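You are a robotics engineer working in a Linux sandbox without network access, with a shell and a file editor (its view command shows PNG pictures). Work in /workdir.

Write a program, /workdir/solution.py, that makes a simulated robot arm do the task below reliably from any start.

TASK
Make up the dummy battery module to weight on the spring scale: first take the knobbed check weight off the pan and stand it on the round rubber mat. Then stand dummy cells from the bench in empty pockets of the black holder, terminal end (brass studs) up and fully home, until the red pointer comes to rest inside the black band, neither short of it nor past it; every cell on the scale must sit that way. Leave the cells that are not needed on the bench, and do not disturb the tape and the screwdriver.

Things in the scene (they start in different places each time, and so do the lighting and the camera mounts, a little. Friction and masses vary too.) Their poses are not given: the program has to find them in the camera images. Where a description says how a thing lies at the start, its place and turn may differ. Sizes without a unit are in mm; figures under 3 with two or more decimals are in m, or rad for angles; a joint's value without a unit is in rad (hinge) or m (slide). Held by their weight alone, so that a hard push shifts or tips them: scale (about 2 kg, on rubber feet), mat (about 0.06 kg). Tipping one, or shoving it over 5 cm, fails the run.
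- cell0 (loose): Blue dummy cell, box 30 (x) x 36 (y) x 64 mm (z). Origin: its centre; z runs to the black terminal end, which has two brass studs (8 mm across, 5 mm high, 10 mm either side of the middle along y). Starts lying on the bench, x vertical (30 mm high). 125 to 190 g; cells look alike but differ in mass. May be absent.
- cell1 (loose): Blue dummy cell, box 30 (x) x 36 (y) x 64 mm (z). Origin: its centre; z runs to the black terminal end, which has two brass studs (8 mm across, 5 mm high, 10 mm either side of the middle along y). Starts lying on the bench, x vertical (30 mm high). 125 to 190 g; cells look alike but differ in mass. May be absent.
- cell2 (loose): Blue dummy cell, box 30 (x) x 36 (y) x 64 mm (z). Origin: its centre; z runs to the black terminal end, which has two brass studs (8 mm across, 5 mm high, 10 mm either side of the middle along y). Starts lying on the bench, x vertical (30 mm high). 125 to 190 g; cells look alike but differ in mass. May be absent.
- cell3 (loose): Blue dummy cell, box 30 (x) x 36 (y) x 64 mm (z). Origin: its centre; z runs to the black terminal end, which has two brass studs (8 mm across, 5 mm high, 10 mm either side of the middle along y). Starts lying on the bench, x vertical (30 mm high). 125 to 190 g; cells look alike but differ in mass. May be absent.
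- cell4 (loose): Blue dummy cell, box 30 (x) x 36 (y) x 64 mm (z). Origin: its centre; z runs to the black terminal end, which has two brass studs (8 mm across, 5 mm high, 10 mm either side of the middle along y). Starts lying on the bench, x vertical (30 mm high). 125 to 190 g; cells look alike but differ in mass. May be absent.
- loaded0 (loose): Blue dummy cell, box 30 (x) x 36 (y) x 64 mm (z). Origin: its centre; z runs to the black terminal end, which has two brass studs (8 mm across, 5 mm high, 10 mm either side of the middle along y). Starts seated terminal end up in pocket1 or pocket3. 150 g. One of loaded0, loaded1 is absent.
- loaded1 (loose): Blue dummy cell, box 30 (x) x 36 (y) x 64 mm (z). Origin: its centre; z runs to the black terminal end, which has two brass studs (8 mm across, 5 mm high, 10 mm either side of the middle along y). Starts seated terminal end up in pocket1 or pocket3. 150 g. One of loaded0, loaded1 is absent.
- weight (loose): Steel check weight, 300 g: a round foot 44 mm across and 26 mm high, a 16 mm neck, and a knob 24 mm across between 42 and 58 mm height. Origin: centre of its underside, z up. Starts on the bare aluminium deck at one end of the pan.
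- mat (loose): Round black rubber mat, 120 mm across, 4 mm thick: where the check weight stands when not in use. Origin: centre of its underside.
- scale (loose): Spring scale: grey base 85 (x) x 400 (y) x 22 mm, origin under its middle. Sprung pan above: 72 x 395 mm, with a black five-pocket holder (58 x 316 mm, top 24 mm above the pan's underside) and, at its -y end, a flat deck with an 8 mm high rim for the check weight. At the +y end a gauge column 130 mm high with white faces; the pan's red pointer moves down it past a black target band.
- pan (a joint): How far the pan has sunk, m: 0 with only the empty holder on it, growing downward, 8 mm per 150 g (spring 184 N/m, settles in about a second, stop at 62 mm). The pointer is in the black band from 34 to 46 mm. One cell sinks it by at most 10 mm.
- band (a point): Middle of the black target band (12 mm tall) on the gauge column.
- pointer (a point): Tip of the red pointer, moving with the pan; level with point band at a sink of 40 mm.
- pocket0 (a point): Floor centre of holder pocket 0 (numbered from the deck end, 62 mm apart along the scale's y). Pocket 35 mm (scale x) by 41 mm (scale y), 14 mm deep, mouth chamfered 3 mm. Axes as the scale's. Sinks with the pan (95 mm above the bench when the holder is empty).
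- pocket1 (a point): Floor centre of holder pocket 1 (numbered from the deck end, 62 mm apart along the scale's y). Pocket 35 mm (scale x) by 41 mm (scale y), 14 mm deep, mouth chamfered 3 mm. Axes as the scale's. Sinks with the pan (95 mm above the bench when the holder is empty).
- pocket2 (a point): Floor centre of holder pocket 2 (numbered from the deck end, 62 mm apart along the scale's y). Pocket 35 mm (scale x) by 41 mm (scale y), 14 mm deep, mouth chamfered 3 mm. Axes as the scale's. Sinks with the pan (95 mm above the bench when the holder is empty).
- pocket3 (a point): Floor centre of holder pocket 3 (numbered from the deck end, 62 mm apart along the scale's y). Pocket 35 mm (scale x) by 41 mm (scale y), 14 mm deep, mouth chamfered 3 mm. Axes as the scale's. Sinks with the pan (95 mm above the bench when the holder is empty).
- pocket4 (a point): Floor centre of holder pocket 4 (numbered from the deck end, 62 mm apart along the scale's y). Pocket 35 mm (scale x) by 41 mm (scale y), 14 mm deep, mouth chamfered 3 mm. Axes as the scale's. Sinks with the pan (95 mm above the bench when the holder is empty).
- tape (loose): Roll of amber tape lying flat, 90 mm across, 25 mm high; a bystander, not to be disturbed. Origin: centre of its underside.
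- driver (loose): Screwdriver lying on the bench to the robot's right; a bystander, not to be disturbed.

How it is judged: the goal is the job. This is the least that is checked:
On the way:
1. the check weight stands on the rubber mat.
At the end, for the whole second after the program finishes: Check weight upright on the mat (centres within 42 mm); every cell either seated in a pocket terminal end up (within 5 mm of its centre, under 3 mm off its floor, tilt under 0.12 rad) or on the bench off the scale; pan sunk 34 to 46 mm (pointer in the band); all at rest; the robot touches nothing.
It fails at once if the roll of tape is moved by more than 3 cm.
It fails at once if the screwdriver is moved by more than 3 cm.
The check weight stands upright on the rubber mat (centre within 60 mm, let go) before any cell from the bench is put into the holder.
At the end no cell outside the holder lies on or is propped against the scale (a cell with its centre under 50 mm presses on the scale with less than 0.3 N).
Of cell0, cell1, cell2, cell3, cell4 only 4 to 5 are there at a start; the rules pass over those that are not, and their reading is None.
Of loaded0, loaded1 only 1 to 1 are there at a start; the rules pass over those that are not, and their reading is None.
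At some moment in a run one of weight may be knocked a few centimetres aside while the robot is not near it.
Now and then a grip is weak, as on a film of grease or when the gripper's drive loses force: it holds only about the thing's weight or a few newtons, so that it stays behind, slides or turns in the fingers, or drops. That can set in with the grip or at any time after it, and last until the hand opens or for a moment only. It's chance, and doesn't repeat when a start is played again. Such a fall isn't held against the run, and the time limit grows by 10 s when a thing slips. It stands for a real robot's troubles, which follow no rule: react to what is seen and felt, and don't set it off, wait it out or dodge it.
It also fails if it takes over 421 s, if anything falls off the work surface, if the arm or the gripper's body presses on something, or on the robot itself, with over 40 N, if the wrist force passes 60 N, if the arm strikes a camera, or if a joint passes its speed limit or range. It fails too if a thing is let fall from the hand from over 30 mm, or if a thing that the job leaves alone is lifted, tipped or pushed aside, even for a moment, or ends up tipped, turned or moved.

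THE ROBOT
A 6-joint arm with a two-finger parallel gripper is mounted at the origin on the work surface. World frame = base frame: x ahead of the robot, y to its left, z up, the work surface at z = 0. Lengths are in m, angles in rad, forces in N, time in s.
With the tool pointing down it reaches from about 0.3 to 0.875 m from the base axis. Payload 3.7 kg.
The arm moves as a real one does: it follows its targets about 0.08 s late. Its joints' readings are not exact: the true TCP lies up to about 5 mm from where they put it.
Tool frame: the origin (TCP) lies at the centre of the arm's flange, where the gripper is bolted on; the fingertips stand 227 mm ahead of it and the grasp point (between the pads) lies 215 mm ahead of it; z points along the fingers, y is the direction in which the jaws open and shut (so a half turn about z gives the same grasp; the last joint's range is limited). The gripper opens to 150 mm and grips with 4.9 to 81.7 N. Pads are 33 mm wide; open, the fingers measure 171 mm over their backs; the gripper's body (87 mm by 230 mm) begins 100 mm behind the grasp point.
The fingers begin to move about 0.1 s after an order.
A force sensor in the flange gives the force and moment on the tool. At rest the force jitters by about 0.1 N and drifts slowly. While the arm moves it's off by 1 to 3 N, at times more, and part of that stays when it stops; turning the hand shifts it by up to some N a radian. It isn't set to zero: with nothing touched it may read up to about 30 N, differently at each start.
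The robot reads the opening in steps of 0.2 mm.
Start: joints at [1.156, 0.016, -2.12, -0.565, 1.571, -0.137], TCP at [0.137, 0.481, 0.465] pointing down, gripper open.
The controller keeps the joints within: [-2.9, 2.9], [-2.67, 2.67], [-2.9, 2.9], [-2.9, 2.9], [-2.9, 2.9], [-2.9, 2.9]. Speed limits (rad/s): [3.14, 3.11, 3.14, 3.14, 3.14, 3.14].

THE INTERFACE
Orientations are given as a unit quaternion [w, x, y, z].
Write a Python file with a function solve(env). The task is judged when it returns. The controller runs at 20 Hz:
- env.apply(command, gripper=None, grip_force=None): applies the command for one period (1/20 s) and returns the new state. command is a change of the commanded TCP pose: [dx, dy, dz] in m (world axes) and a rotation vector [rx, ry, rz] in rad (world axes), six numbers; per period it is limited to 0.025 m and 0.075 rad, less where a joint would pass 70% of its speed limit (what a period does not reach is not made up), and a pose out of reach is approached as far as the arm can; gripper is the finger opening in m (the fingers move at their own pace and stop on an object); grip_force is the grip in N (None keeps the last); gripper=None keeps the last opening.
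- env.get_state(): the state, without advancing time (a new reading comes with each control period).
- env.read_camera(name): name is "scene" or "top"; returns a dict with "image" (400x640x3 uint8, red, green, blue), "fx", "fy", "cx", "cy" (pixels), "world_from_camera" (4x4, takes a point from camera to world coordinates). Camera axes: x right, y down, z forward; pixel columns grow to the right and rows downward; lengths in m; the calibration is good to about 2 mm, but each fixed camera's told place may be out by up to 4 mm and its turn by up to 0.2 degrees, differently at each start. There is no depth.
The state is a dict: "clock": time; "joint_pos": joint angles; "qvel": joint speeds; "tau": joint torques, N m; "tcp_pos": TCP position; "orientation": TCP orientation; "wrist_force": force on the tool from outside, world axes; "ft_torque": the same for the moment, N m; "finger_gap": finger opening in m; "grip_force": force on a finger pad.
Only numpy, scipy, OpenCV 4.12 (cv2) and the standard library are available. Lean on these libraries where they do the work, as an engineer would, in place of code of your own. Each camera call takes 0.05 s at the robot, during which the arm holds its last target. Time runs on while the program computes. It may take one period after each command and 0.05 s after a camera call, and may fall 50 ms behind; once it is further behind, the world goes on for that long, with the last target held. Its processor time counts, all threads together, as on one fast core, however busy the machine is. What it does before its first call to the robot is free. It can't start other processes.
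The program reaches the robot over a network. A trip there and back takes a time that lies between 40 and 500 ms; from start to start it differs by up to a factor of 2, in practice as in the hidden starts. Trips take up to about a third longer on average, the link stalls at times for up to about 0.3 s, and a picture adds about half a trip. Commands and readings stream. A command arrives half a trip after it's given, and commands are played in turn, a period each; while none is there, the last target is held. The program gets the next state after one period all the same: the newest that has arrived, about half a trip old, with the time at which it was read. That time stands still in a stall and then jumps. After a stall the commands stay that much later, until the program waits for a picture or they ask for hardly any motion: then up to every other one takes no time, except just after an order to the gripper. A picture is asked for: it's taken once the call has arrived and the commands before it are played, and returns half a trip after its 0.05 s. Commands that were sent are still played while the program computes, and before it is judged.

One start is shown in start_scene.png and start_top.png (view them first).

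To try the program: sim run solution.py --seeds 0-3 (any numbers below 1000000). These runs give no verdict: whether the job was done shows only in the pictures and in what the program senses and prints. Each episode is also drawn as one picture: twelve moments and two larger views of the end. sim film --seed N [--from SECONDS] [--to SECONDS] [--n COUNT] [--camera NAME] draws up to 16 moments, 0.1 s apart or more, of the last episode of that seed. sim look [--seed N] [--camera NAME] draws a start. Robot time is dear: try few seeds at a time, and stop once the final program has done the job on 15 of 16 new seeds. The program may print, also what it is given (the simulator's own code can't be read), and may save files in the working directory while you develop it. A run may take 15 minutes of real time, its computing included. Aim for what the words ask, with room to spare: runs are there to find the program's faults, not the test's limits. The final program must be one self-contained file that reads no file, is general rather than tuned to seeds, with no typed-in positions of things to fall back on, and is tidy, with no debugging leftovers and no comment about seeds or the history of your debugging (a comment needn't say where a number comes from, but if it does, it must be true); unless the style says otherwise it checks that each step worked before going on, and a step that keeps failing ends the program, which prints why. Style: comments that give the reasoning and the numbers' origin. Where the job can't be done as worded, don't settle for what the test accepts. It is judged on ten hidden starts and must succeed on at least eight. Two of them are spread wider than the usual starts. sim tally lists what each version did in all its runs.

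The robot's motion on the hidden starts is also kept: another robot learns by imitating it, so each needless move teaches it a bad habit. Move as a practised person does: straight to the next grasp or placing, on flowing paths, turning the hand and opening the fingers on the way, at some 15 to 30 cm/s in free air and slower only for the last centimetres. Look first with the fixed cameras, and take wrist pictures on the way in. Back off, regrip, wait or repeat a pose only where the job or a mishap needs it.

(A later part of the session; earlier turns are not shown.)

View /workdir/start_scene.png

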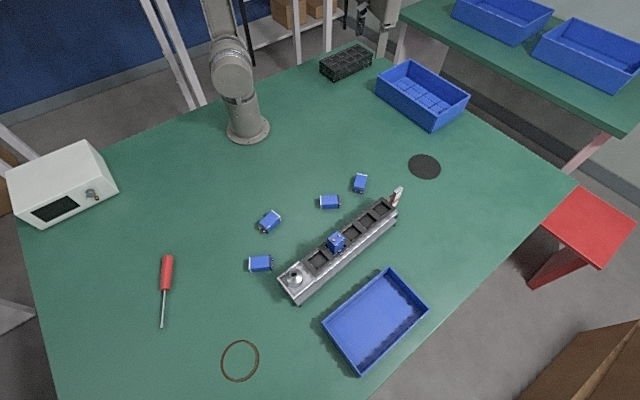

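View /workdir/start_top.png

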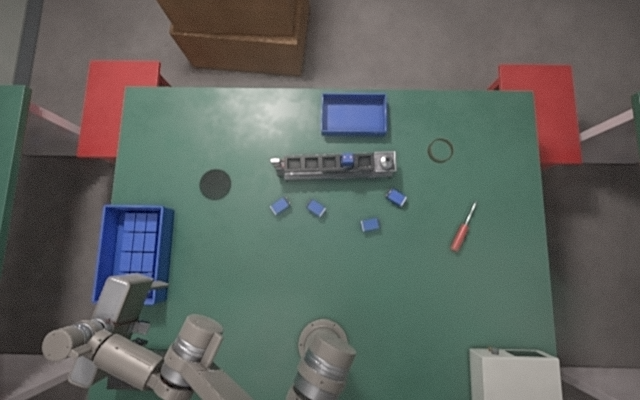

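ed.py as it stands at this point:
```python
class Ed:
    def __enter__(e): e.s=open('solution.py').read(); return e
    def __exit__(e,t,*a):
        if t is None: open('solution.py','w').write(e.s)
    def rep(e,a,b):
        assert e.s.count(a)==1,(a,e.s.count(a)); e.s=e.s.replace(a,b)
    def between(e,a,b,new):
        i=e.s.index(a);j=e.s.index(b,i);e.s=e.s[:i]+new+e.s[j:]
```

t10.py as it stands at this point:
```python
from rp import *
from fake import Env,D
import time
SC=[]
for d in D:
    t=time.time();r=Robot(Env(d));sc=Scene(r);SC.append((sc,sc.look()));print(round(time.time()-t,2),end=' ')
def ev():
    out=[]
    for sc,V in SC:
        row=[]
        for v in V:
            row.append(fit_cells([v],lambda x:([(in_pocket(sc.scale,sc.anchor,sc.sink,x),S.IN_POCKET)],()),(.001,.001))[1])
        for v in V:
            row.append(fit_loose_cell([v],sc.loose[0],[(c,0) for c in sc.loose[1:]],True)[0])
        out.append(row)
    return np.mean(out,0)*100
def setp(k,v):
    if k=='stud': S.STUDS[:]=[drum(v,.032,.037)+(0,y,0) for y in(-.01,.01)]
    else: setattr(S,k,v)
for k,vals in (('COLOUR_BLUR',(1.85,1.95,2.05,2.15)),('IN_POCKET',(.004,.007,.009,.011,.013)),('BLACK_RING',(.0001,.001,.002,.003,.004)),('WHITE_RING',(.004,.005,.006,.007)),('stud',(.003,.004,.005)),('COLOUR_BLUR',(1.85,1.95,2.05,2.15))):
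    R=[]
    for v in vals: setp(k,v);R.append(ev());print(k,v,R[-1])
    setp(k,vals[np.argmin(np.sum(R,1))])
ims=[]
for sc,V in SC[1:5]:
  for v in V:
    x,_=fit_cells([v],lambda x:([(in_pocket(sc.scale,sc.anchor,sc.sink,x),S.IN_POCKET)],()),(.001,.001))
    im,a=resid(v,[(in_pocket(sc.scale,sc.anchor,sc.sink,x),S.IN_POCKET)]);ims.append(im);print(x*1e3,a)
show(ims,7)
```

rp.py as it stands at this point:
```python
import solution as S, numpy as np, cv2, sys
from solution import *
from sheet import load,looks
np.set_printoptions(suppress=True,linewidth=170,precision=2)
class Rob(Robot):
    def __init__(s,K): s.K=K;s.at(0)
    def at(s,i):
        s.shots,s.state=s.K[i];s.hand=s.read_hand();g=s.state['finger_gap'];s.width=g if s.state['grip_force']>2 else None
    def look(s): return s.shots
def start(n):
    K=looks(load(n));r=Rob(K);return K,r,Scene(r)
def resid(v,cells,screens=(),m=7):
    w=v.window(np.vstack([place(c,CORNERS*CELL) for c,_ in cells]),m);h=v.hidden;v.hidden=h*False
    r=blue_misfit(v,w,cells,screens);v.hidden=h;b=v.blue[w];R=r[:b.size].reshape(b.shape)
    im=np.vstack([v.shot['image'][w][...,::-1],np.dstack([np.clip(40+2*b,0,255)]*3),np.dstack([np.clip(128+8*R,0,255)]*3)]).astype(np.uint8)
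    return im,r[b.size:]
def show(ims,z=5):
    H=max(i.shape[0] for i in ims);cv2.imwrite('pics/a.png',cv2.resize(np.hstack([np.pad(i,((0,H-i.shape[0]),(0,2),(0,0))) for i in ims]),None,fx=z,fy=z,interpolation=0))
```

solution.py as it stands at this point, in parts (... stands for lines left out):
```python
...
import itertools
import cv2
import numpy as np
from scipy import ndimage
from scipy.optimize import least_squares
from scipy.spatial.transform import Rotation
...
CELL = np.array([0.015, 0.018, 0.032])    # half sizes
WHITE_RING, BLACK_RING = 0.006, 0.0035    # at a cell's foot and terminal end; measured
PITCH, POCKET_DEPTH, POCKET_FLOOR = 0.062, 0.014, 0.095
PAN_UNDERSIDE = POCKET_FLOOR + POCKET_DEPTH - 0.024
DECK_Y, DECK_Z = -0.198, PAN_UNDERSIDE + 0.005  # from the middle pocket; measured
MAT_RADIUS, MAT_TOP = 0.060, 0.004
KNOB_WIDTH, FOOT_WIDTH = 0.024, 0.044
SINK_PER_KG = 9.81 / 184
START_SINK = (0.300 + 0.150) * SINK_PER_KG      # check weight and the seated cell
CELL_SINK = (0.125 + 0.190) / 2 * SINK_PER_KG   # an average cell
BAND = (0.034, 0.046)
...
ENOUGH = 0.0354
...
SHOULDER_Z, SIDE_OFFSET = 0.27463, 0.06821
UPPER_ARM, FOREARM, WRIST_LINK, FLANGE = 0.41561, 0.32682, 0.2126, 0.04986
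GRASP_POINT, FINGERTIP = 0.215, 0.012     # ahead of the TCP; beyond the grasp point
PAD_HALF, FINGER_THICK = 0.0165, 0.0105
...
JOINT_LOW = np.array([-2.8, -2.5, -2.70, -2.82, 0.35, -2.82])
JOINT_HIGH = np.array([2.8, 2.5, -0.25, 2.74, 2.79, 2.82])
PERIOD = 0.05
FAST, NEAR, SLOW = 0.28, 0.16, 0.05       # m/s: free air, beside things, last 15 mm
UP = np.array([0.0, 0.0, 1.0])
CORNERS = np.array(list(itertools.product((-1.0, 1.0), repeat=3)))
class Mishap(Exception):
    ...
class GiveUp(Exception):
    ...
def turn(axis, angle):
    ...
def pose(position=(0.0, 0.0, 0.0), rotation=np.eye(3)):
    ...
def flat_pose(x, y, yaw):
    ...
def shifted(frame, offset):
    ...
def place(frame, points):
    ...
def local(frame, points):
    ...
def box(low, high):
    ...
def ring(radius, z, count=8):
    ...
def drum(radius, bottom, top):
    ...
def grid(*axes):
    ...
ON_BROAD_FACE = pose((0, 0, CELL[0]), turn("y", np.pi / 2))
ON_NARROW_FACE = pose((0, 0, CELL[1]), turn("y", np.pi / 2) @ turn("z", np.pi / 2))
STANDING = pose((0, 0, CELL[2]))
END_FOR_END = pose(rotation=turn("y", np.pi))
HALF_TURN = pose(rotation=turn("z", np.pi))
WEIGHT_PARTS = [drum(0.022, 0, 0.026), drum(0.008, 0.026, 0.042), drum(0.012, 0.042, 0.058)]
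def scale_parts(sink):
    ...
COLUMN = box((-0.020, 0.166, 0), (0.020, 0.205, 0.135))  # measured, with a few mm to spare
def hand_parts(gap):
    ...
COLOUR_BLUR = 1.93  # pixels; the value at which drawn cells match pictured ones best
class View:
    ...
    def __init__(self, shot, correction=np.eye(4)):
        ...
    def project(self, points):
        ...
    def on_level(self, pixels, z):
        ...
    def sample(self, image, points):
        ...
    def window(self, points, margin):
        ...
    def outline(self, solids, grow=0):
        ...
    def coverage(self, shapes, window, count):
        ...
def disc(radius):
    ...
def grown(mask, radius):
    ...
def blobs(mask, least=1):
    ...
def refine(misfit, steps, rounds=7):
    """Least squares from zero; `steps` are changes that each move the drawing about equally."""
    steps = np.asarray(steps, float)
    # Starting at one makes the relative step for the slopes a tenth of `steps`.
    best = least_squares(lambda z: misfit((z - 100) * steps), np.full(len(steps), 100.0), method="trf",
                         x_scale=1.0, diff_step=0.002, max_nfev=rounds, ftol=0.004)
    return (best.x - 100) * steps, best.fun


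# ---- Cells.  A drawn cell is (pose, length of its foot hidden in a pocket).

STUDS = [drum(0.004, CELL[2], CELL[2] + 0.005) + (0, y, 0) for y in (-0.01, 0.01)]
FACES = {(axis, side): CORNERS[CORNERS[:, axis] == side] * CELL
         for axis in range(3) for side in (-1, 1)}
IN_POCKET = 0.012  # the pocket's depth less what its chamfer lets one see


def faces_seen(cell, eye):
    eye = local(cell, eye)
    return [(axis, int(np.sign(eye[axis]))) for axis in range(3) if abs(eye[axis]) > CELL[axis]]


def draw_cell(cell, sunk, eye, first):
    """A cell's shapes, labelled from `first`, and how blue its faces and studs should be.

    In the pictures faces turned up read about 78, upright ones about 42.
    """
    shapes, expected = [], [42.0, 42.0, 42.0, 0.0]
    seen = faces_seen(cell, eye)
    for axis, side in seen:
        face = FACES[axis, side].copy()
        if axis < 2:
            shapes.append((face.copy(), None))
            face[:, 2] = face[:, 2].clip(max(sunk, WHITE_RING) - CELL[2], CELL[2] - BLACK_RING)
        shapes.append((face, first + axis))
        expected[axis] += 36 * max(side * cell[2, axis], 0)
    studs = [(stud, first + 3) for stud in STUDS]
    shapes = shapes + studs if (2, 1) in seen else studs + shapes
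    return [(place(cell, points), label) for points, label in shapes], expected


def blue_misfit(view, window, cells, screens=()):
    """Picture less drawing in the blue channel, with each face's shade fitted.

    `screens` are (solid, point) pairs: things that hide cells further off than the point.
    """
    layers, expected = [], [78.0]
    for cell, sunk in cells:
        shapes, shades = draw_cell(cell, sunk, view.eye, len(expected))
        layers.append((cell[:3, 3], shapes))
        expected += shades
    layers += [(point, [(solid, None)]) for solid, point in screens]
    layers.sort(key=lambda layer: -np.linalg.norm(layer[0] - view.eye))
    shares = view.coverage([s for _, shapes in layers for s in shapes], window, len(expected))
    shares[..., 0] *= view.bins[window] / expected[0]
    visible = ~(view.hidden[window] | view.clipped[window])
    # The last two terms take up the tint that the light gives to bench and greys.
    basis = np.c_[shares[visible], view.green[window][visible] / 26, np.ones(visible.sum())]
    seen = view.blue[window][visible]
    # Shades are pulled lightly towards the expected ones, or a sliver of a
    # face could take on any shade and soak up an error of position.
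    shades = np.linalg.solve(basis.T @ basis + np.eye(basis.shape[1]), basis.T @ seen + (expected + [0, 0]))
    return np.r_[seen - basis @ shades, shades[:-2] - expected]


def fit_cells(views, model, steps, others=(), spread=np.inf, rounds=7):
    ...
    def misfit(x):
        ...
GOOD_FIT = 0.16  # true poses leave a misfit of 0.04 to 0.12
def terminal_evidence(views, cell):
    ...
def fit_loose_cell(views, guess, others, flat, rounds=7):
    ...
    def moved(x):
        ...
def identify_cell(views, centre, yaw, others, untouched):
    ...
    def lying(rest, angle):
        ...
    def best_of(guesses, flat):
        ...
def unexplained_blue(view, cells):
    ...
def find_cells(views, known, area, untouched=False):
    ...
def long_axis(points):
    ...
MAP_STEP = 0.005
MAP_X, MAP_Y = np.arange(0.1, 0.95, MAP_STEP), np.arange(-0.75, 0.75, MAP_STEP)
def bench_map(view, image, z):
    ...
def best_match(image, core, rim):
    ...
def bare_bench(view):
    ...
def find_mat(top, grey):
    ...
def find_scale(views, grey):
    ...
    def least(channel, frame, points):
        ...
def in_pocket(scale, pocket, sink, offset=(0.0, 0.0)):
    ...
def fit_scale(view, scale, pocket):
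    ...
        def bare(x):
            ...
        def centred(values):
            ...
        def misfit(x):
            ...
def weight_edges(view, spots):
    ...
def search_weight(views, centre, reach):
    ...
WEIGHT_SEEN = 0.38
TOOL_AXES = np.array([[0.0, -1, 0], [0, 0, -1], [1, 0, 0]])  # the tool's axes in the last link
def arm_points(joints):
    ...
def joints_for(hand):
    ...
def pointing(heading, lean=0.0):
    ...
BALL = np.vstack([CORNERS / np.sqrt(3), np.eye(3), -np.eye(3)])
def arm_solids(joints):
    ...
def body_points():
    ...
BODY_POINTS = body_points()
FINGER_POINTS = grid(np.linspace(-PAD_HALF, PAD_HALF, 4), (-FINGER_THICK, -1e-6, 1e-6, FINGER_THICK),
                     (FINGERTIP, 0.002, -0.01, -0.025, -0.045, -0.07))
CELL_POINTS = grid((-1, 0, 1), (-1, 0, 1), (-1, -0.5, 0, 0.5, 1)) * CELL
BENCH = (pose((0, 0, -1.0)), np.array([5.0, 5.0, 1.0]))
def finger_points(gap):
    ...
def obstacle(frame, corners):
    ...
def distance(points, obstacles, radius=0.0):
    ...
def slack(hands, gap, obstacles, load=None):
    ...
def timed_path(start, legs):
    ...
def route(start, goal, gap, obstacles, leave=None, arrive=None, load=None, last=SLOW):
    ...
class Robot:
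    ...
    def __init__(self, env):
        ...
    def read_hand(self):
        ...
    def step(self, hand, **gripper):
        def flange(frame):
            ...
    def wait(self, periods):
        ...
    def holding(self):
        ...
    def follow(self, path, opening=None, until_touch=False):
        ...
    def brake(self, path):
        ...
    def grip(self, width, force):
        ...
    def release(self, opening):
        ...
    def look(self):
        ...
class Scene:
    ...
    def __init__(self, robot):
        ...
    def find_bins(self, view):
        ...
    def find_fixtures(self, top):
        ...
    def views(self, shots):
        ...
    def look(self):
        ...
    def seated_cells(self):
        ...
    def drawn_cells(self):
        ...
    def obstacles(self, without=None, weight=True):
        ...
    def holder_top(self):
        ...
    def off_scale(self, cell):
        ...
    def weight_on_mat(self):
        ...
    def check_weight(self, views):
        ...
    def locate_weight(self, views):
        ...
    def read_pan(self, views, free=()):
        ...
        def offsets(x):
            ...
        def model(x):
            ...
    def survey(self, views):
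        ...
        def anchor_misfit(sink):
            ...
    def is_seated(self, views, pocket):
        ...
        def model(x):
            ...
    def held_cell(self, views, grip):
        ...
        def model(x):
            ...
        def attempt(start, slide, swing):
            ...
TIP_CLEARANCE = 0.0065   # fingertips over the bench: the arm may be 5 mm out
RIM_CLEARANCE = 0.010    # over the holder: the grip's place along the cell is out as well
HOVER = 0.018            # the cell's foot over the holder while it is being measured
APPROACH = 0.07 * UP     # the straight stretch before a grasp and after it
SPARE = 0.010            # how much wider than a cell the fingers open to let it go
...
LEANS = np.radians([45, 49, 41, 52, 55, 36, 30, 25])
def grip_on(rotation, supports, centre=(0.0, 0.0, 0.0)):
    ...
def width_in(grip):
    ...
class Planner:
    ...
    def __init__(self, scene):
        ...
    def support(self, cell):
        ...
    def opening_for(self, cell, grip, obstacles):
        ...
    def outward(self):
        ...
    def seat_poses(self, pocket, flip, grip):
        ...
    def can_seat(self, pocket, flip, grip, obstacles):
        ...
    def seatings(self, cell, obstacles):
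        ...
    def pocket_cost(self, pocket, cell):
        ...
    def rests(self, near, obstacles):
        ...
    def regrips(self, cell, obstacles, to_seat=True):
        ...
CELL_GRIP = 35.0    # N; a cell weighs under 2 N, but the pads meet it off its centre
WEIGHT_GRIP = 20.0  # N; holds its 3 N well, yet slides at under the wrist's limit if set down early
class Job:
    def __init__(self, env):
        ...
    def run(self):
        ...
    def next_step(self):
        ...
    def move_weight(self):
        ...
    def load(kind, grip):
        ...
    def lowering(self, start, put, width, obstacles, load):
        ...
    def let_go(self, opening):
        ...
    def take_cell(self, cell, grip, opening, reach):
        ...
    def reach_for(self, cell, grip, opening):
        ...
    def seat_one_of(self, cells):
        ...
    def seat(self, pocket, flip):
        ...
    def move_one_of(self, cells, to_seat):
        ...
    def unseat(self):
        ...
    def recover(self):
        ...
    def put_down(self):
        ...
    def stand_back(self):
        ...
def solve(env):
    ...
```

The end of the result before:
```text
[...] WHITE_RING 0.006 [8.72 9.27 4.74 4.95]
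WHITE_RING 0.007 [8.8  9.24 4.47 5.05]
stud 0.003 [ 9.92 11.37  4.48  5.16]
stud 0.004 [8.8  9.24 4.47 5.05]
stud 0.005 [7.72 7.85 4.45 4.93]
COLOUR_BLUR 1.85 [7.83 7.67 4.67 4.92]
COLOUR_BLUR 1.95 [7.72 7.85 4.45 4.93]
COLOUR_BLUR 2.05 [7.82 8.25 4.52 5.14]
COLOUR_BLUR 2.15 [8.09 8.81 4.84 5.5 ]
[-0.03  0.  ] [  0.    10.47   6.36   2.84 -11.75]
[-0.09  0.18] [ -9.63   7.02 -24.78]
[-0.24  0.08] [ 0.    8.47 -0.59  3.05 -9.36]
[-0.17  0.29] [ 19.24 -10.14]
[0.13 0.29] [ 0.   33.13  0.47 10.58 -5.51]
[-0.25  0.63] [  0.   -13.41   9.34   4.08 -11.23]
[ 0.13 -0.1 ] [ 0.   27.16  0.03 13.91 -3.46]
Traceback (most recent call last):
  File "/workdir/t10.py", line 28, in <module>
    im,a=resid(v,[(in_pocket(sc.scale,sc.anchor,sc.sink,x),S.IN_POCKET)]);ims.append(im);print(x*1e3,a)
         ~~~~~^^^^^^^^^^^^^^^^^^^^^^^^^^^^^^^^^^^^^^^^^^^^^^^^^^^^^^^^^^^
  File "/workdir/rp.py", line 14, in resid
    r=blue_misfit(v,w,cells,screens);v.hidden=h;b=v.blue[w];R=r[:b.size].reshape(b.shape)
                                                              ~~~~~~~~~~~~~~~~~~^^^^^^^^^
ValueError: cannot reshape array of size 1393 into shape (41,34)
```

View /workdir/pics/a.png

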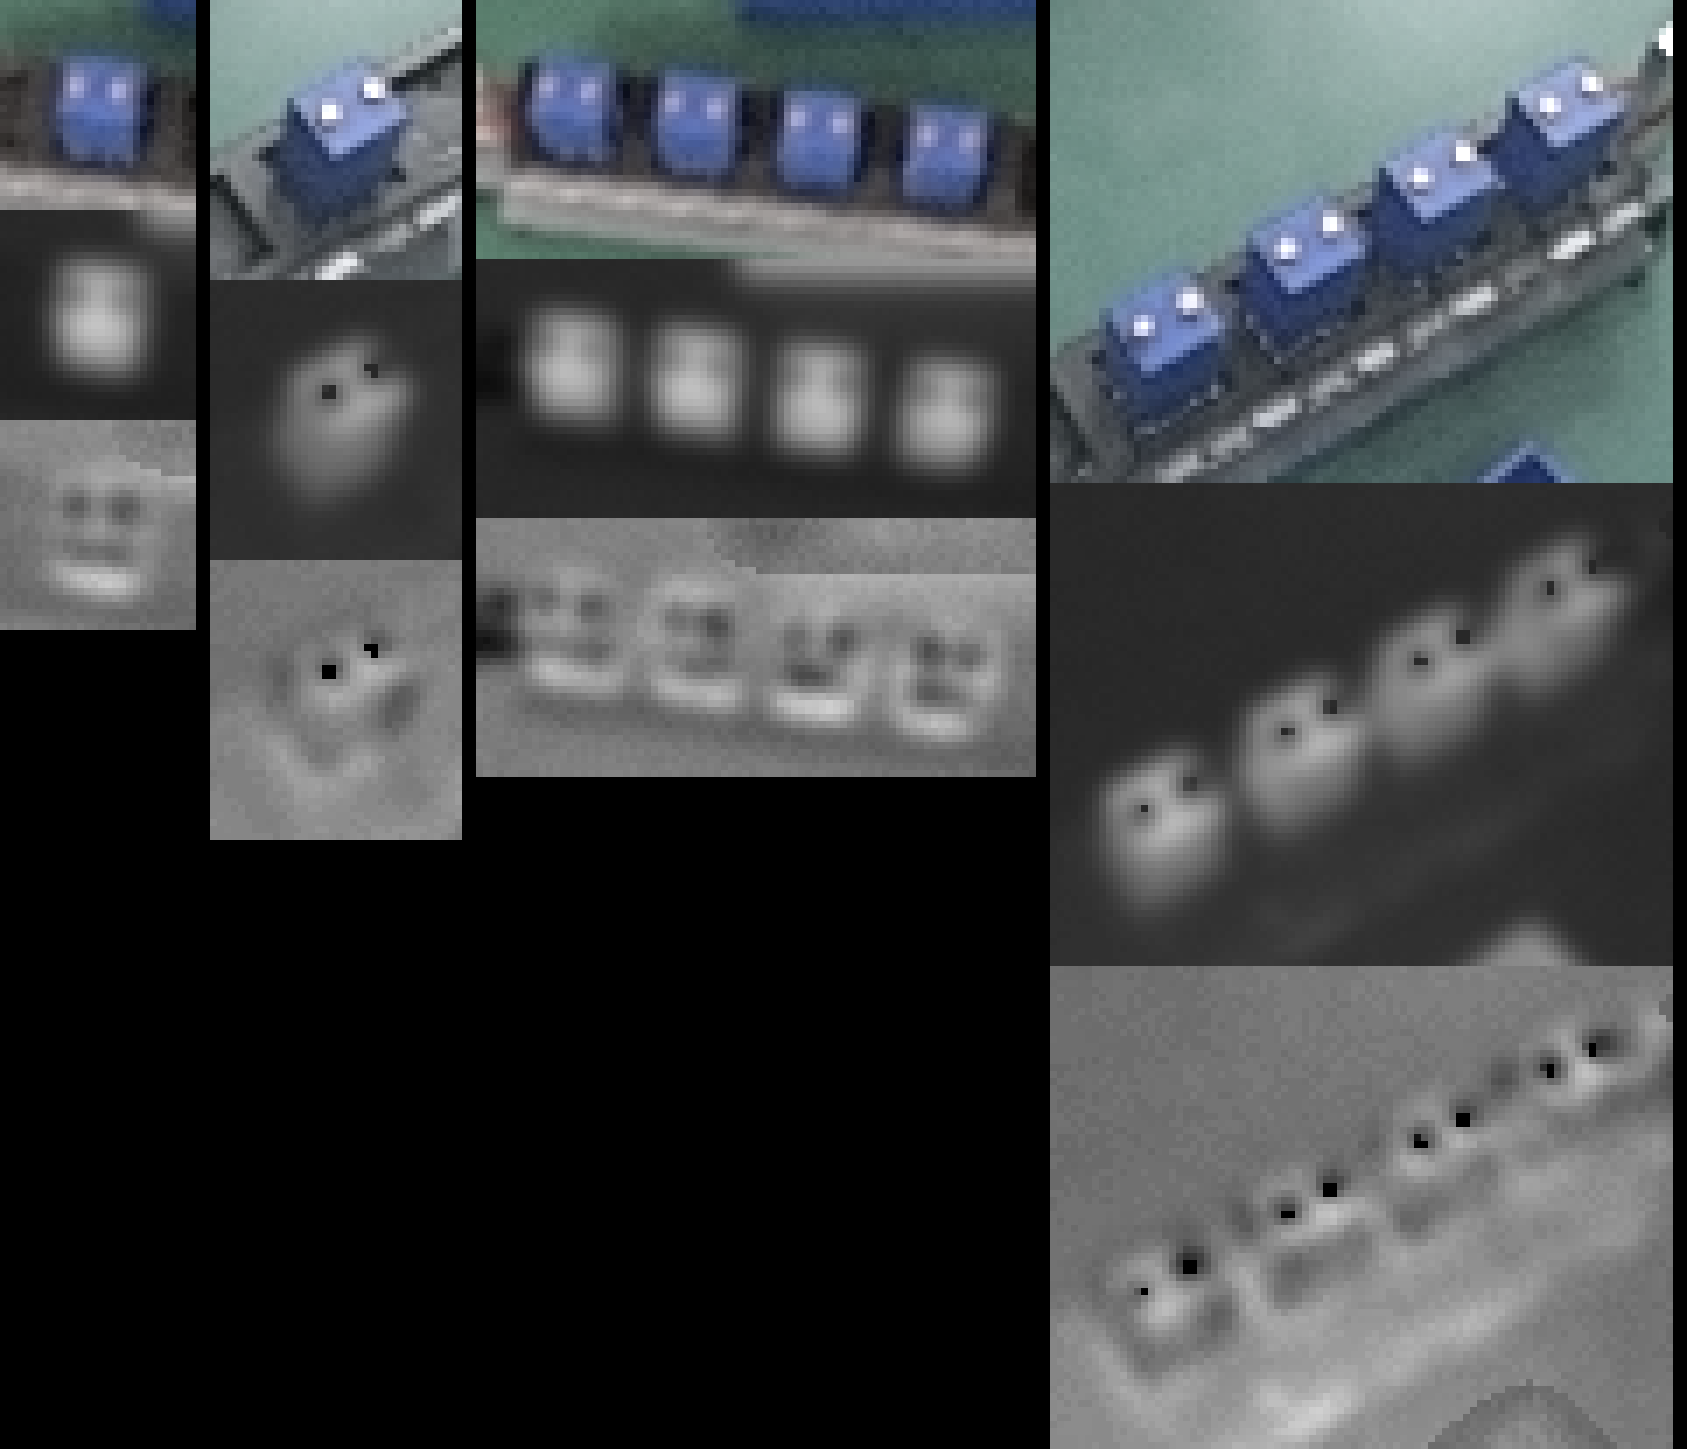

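```bash
cd /workdir; python3 - <<'E'
from ed import Ed
with Ed() as e:
    e.rep("[42.0, 42.0, 42.0, 0.0]","[45.0, 45.0, 45.0, -55.0]")
    e.rep("36 * max(side","33 * max(side")
    e.rep("faces turned up read about 78, upright ones about 42.","faces turned up read about 78, upright ones 45 and brass -55.")
    e.rep("np.eye(basis.shape[1]), basis.T @ seen + (expected + [0, 0]))\n    return np.r_[seen - basis @ shades, shades[:-2] - expected]","PULL * np.eye(basis.shape[1]),\n                             basis.T @ seen + PULL * np.r_[expected, 0, 0])\n    return np.r_[seen - basis @ shades, np.sqrt(PULL) * (shades[:-2] - expected)]")
    e.rep("IN_POCKET = 0.012","PULL = 0.25\nIN_POCKET = 0.012")
    e.between("    # Starting at one makes","# ---- Cells.  A drawn",'''    # The unknowns are counted in steps from 100, so that the relative step with
    # which the slopes are taken comes to a fifth of one.
    best = least_squares(lambda z: misfit((z - 100) * steps), np.full(len(steps), 100.0),
                         diff_step=0.002, max_nfev=rounds, ftol=0.004)
    return (best.x - 100) * steps, best.fun


''')
s=open('rp.py').read()
s=s.replace("R=r[:b.size].reshape(b.shape)","k=~v.clipped[w];R=b*0;R[k]=r[:k.sum()]").replace("r[b.size:]","r[k.sum():]*2")
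open('rp.py','w').write(s)
E
OMP_NUM_THREADS=1 python3 t10.py
```

View /workdir/pics/a.png

```text
0.54 0.49 0.56 0.51 0.54 0.5 0.58 0.54 0.55 0.47 0.55 0.46 COLOUR_BLUR 1.85 [7.38 8.02 4.05 4.37]
COLOUR_BLUR 1.95 [7.04 8.01 3.73 4.32]
COLOUR_BLUR 2.05 [6.94 8.24 3.76 4.51]
COLOUR_BLUR 2.15 [7.04 8.67 4.11 4.85]
IN_POCKET 0.004 [6.3  7.13 3.73 4.32]
IN_POCKET 0.007 [6.37 7.1  3.73 4.32]
IN_POCKET 0.009 [6.58 7.28 3.73 4.32]
IN_POCKET 0.011 [6.87 7.71 3.73 4.32]
IN_POCKET 0.013 [7.22 8.35 3.73 4.32]
BLACK_RING 0.0001 [6.18 7.04 5.3  5.8 ]
BLACK_RING 0.001 [6.19 7.   4.69 5.24]
BLACK_RING 0.002 [6.21 6.99 4.18 4.68]
BLACK_RING 0.003 [6.26 7.06 3.82 4.35]
BLACK_RING 0.004 [6.34 7.21 3.69 4.38]
WHITE_RING 0.004 [6.17 7.25 4.88 5.14]
WHITE_RING 0.005 [6.2  7.13 4.22 4.58]
WHITE_RING 0.006 [6.26 7.06 3.82 4.35]
WHITE_RING 0.007 [6.35 7.05 3.74 4.47]
stud 0.003 [7.55 8.43 3.93 4.35]
stud 0.004 [6.26 7.06 3.82 4.35]
stud 0.005 [6.1  7.06 3.74 4.43]
COLOUR_BLUR 1.85 [6.54 7.12 4.11 4.51]
COLOUR_BLUR 1.95 [6.1  7.06 3.74 4.43]
COLOUR_BLUR 2.05 [6.   7.27 3.72 4.57]
COLOUR_BLUR 2.15 [6.17 7.7  4.02 4.89]
[-0.62 -0.18] [ 0.    1.29 22.02 13.84 -3.57]
[-0.2   0.13] [  0.    -3.37 -13.3   10.52  13.92]
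[-0.64  0.1 ] [ 0.    0.73 -0.86 12.66  2.84]
[-0.38  0.57] [ 0.   24.68 -2.3  21.98 30.93]
[-0.15  0.27] [ 0.   28.32 -2.32 18.66 12.25]
[-0.31  0.57] [  0.   -17.45   6.34   7.25  31.01]
[ 0.01 -0.14] [ 0.   21.35  0.16 21.66 16.97]
[-0.43  1.  ] [ 0.   -7.33  3.2  10.12 21.64]
```

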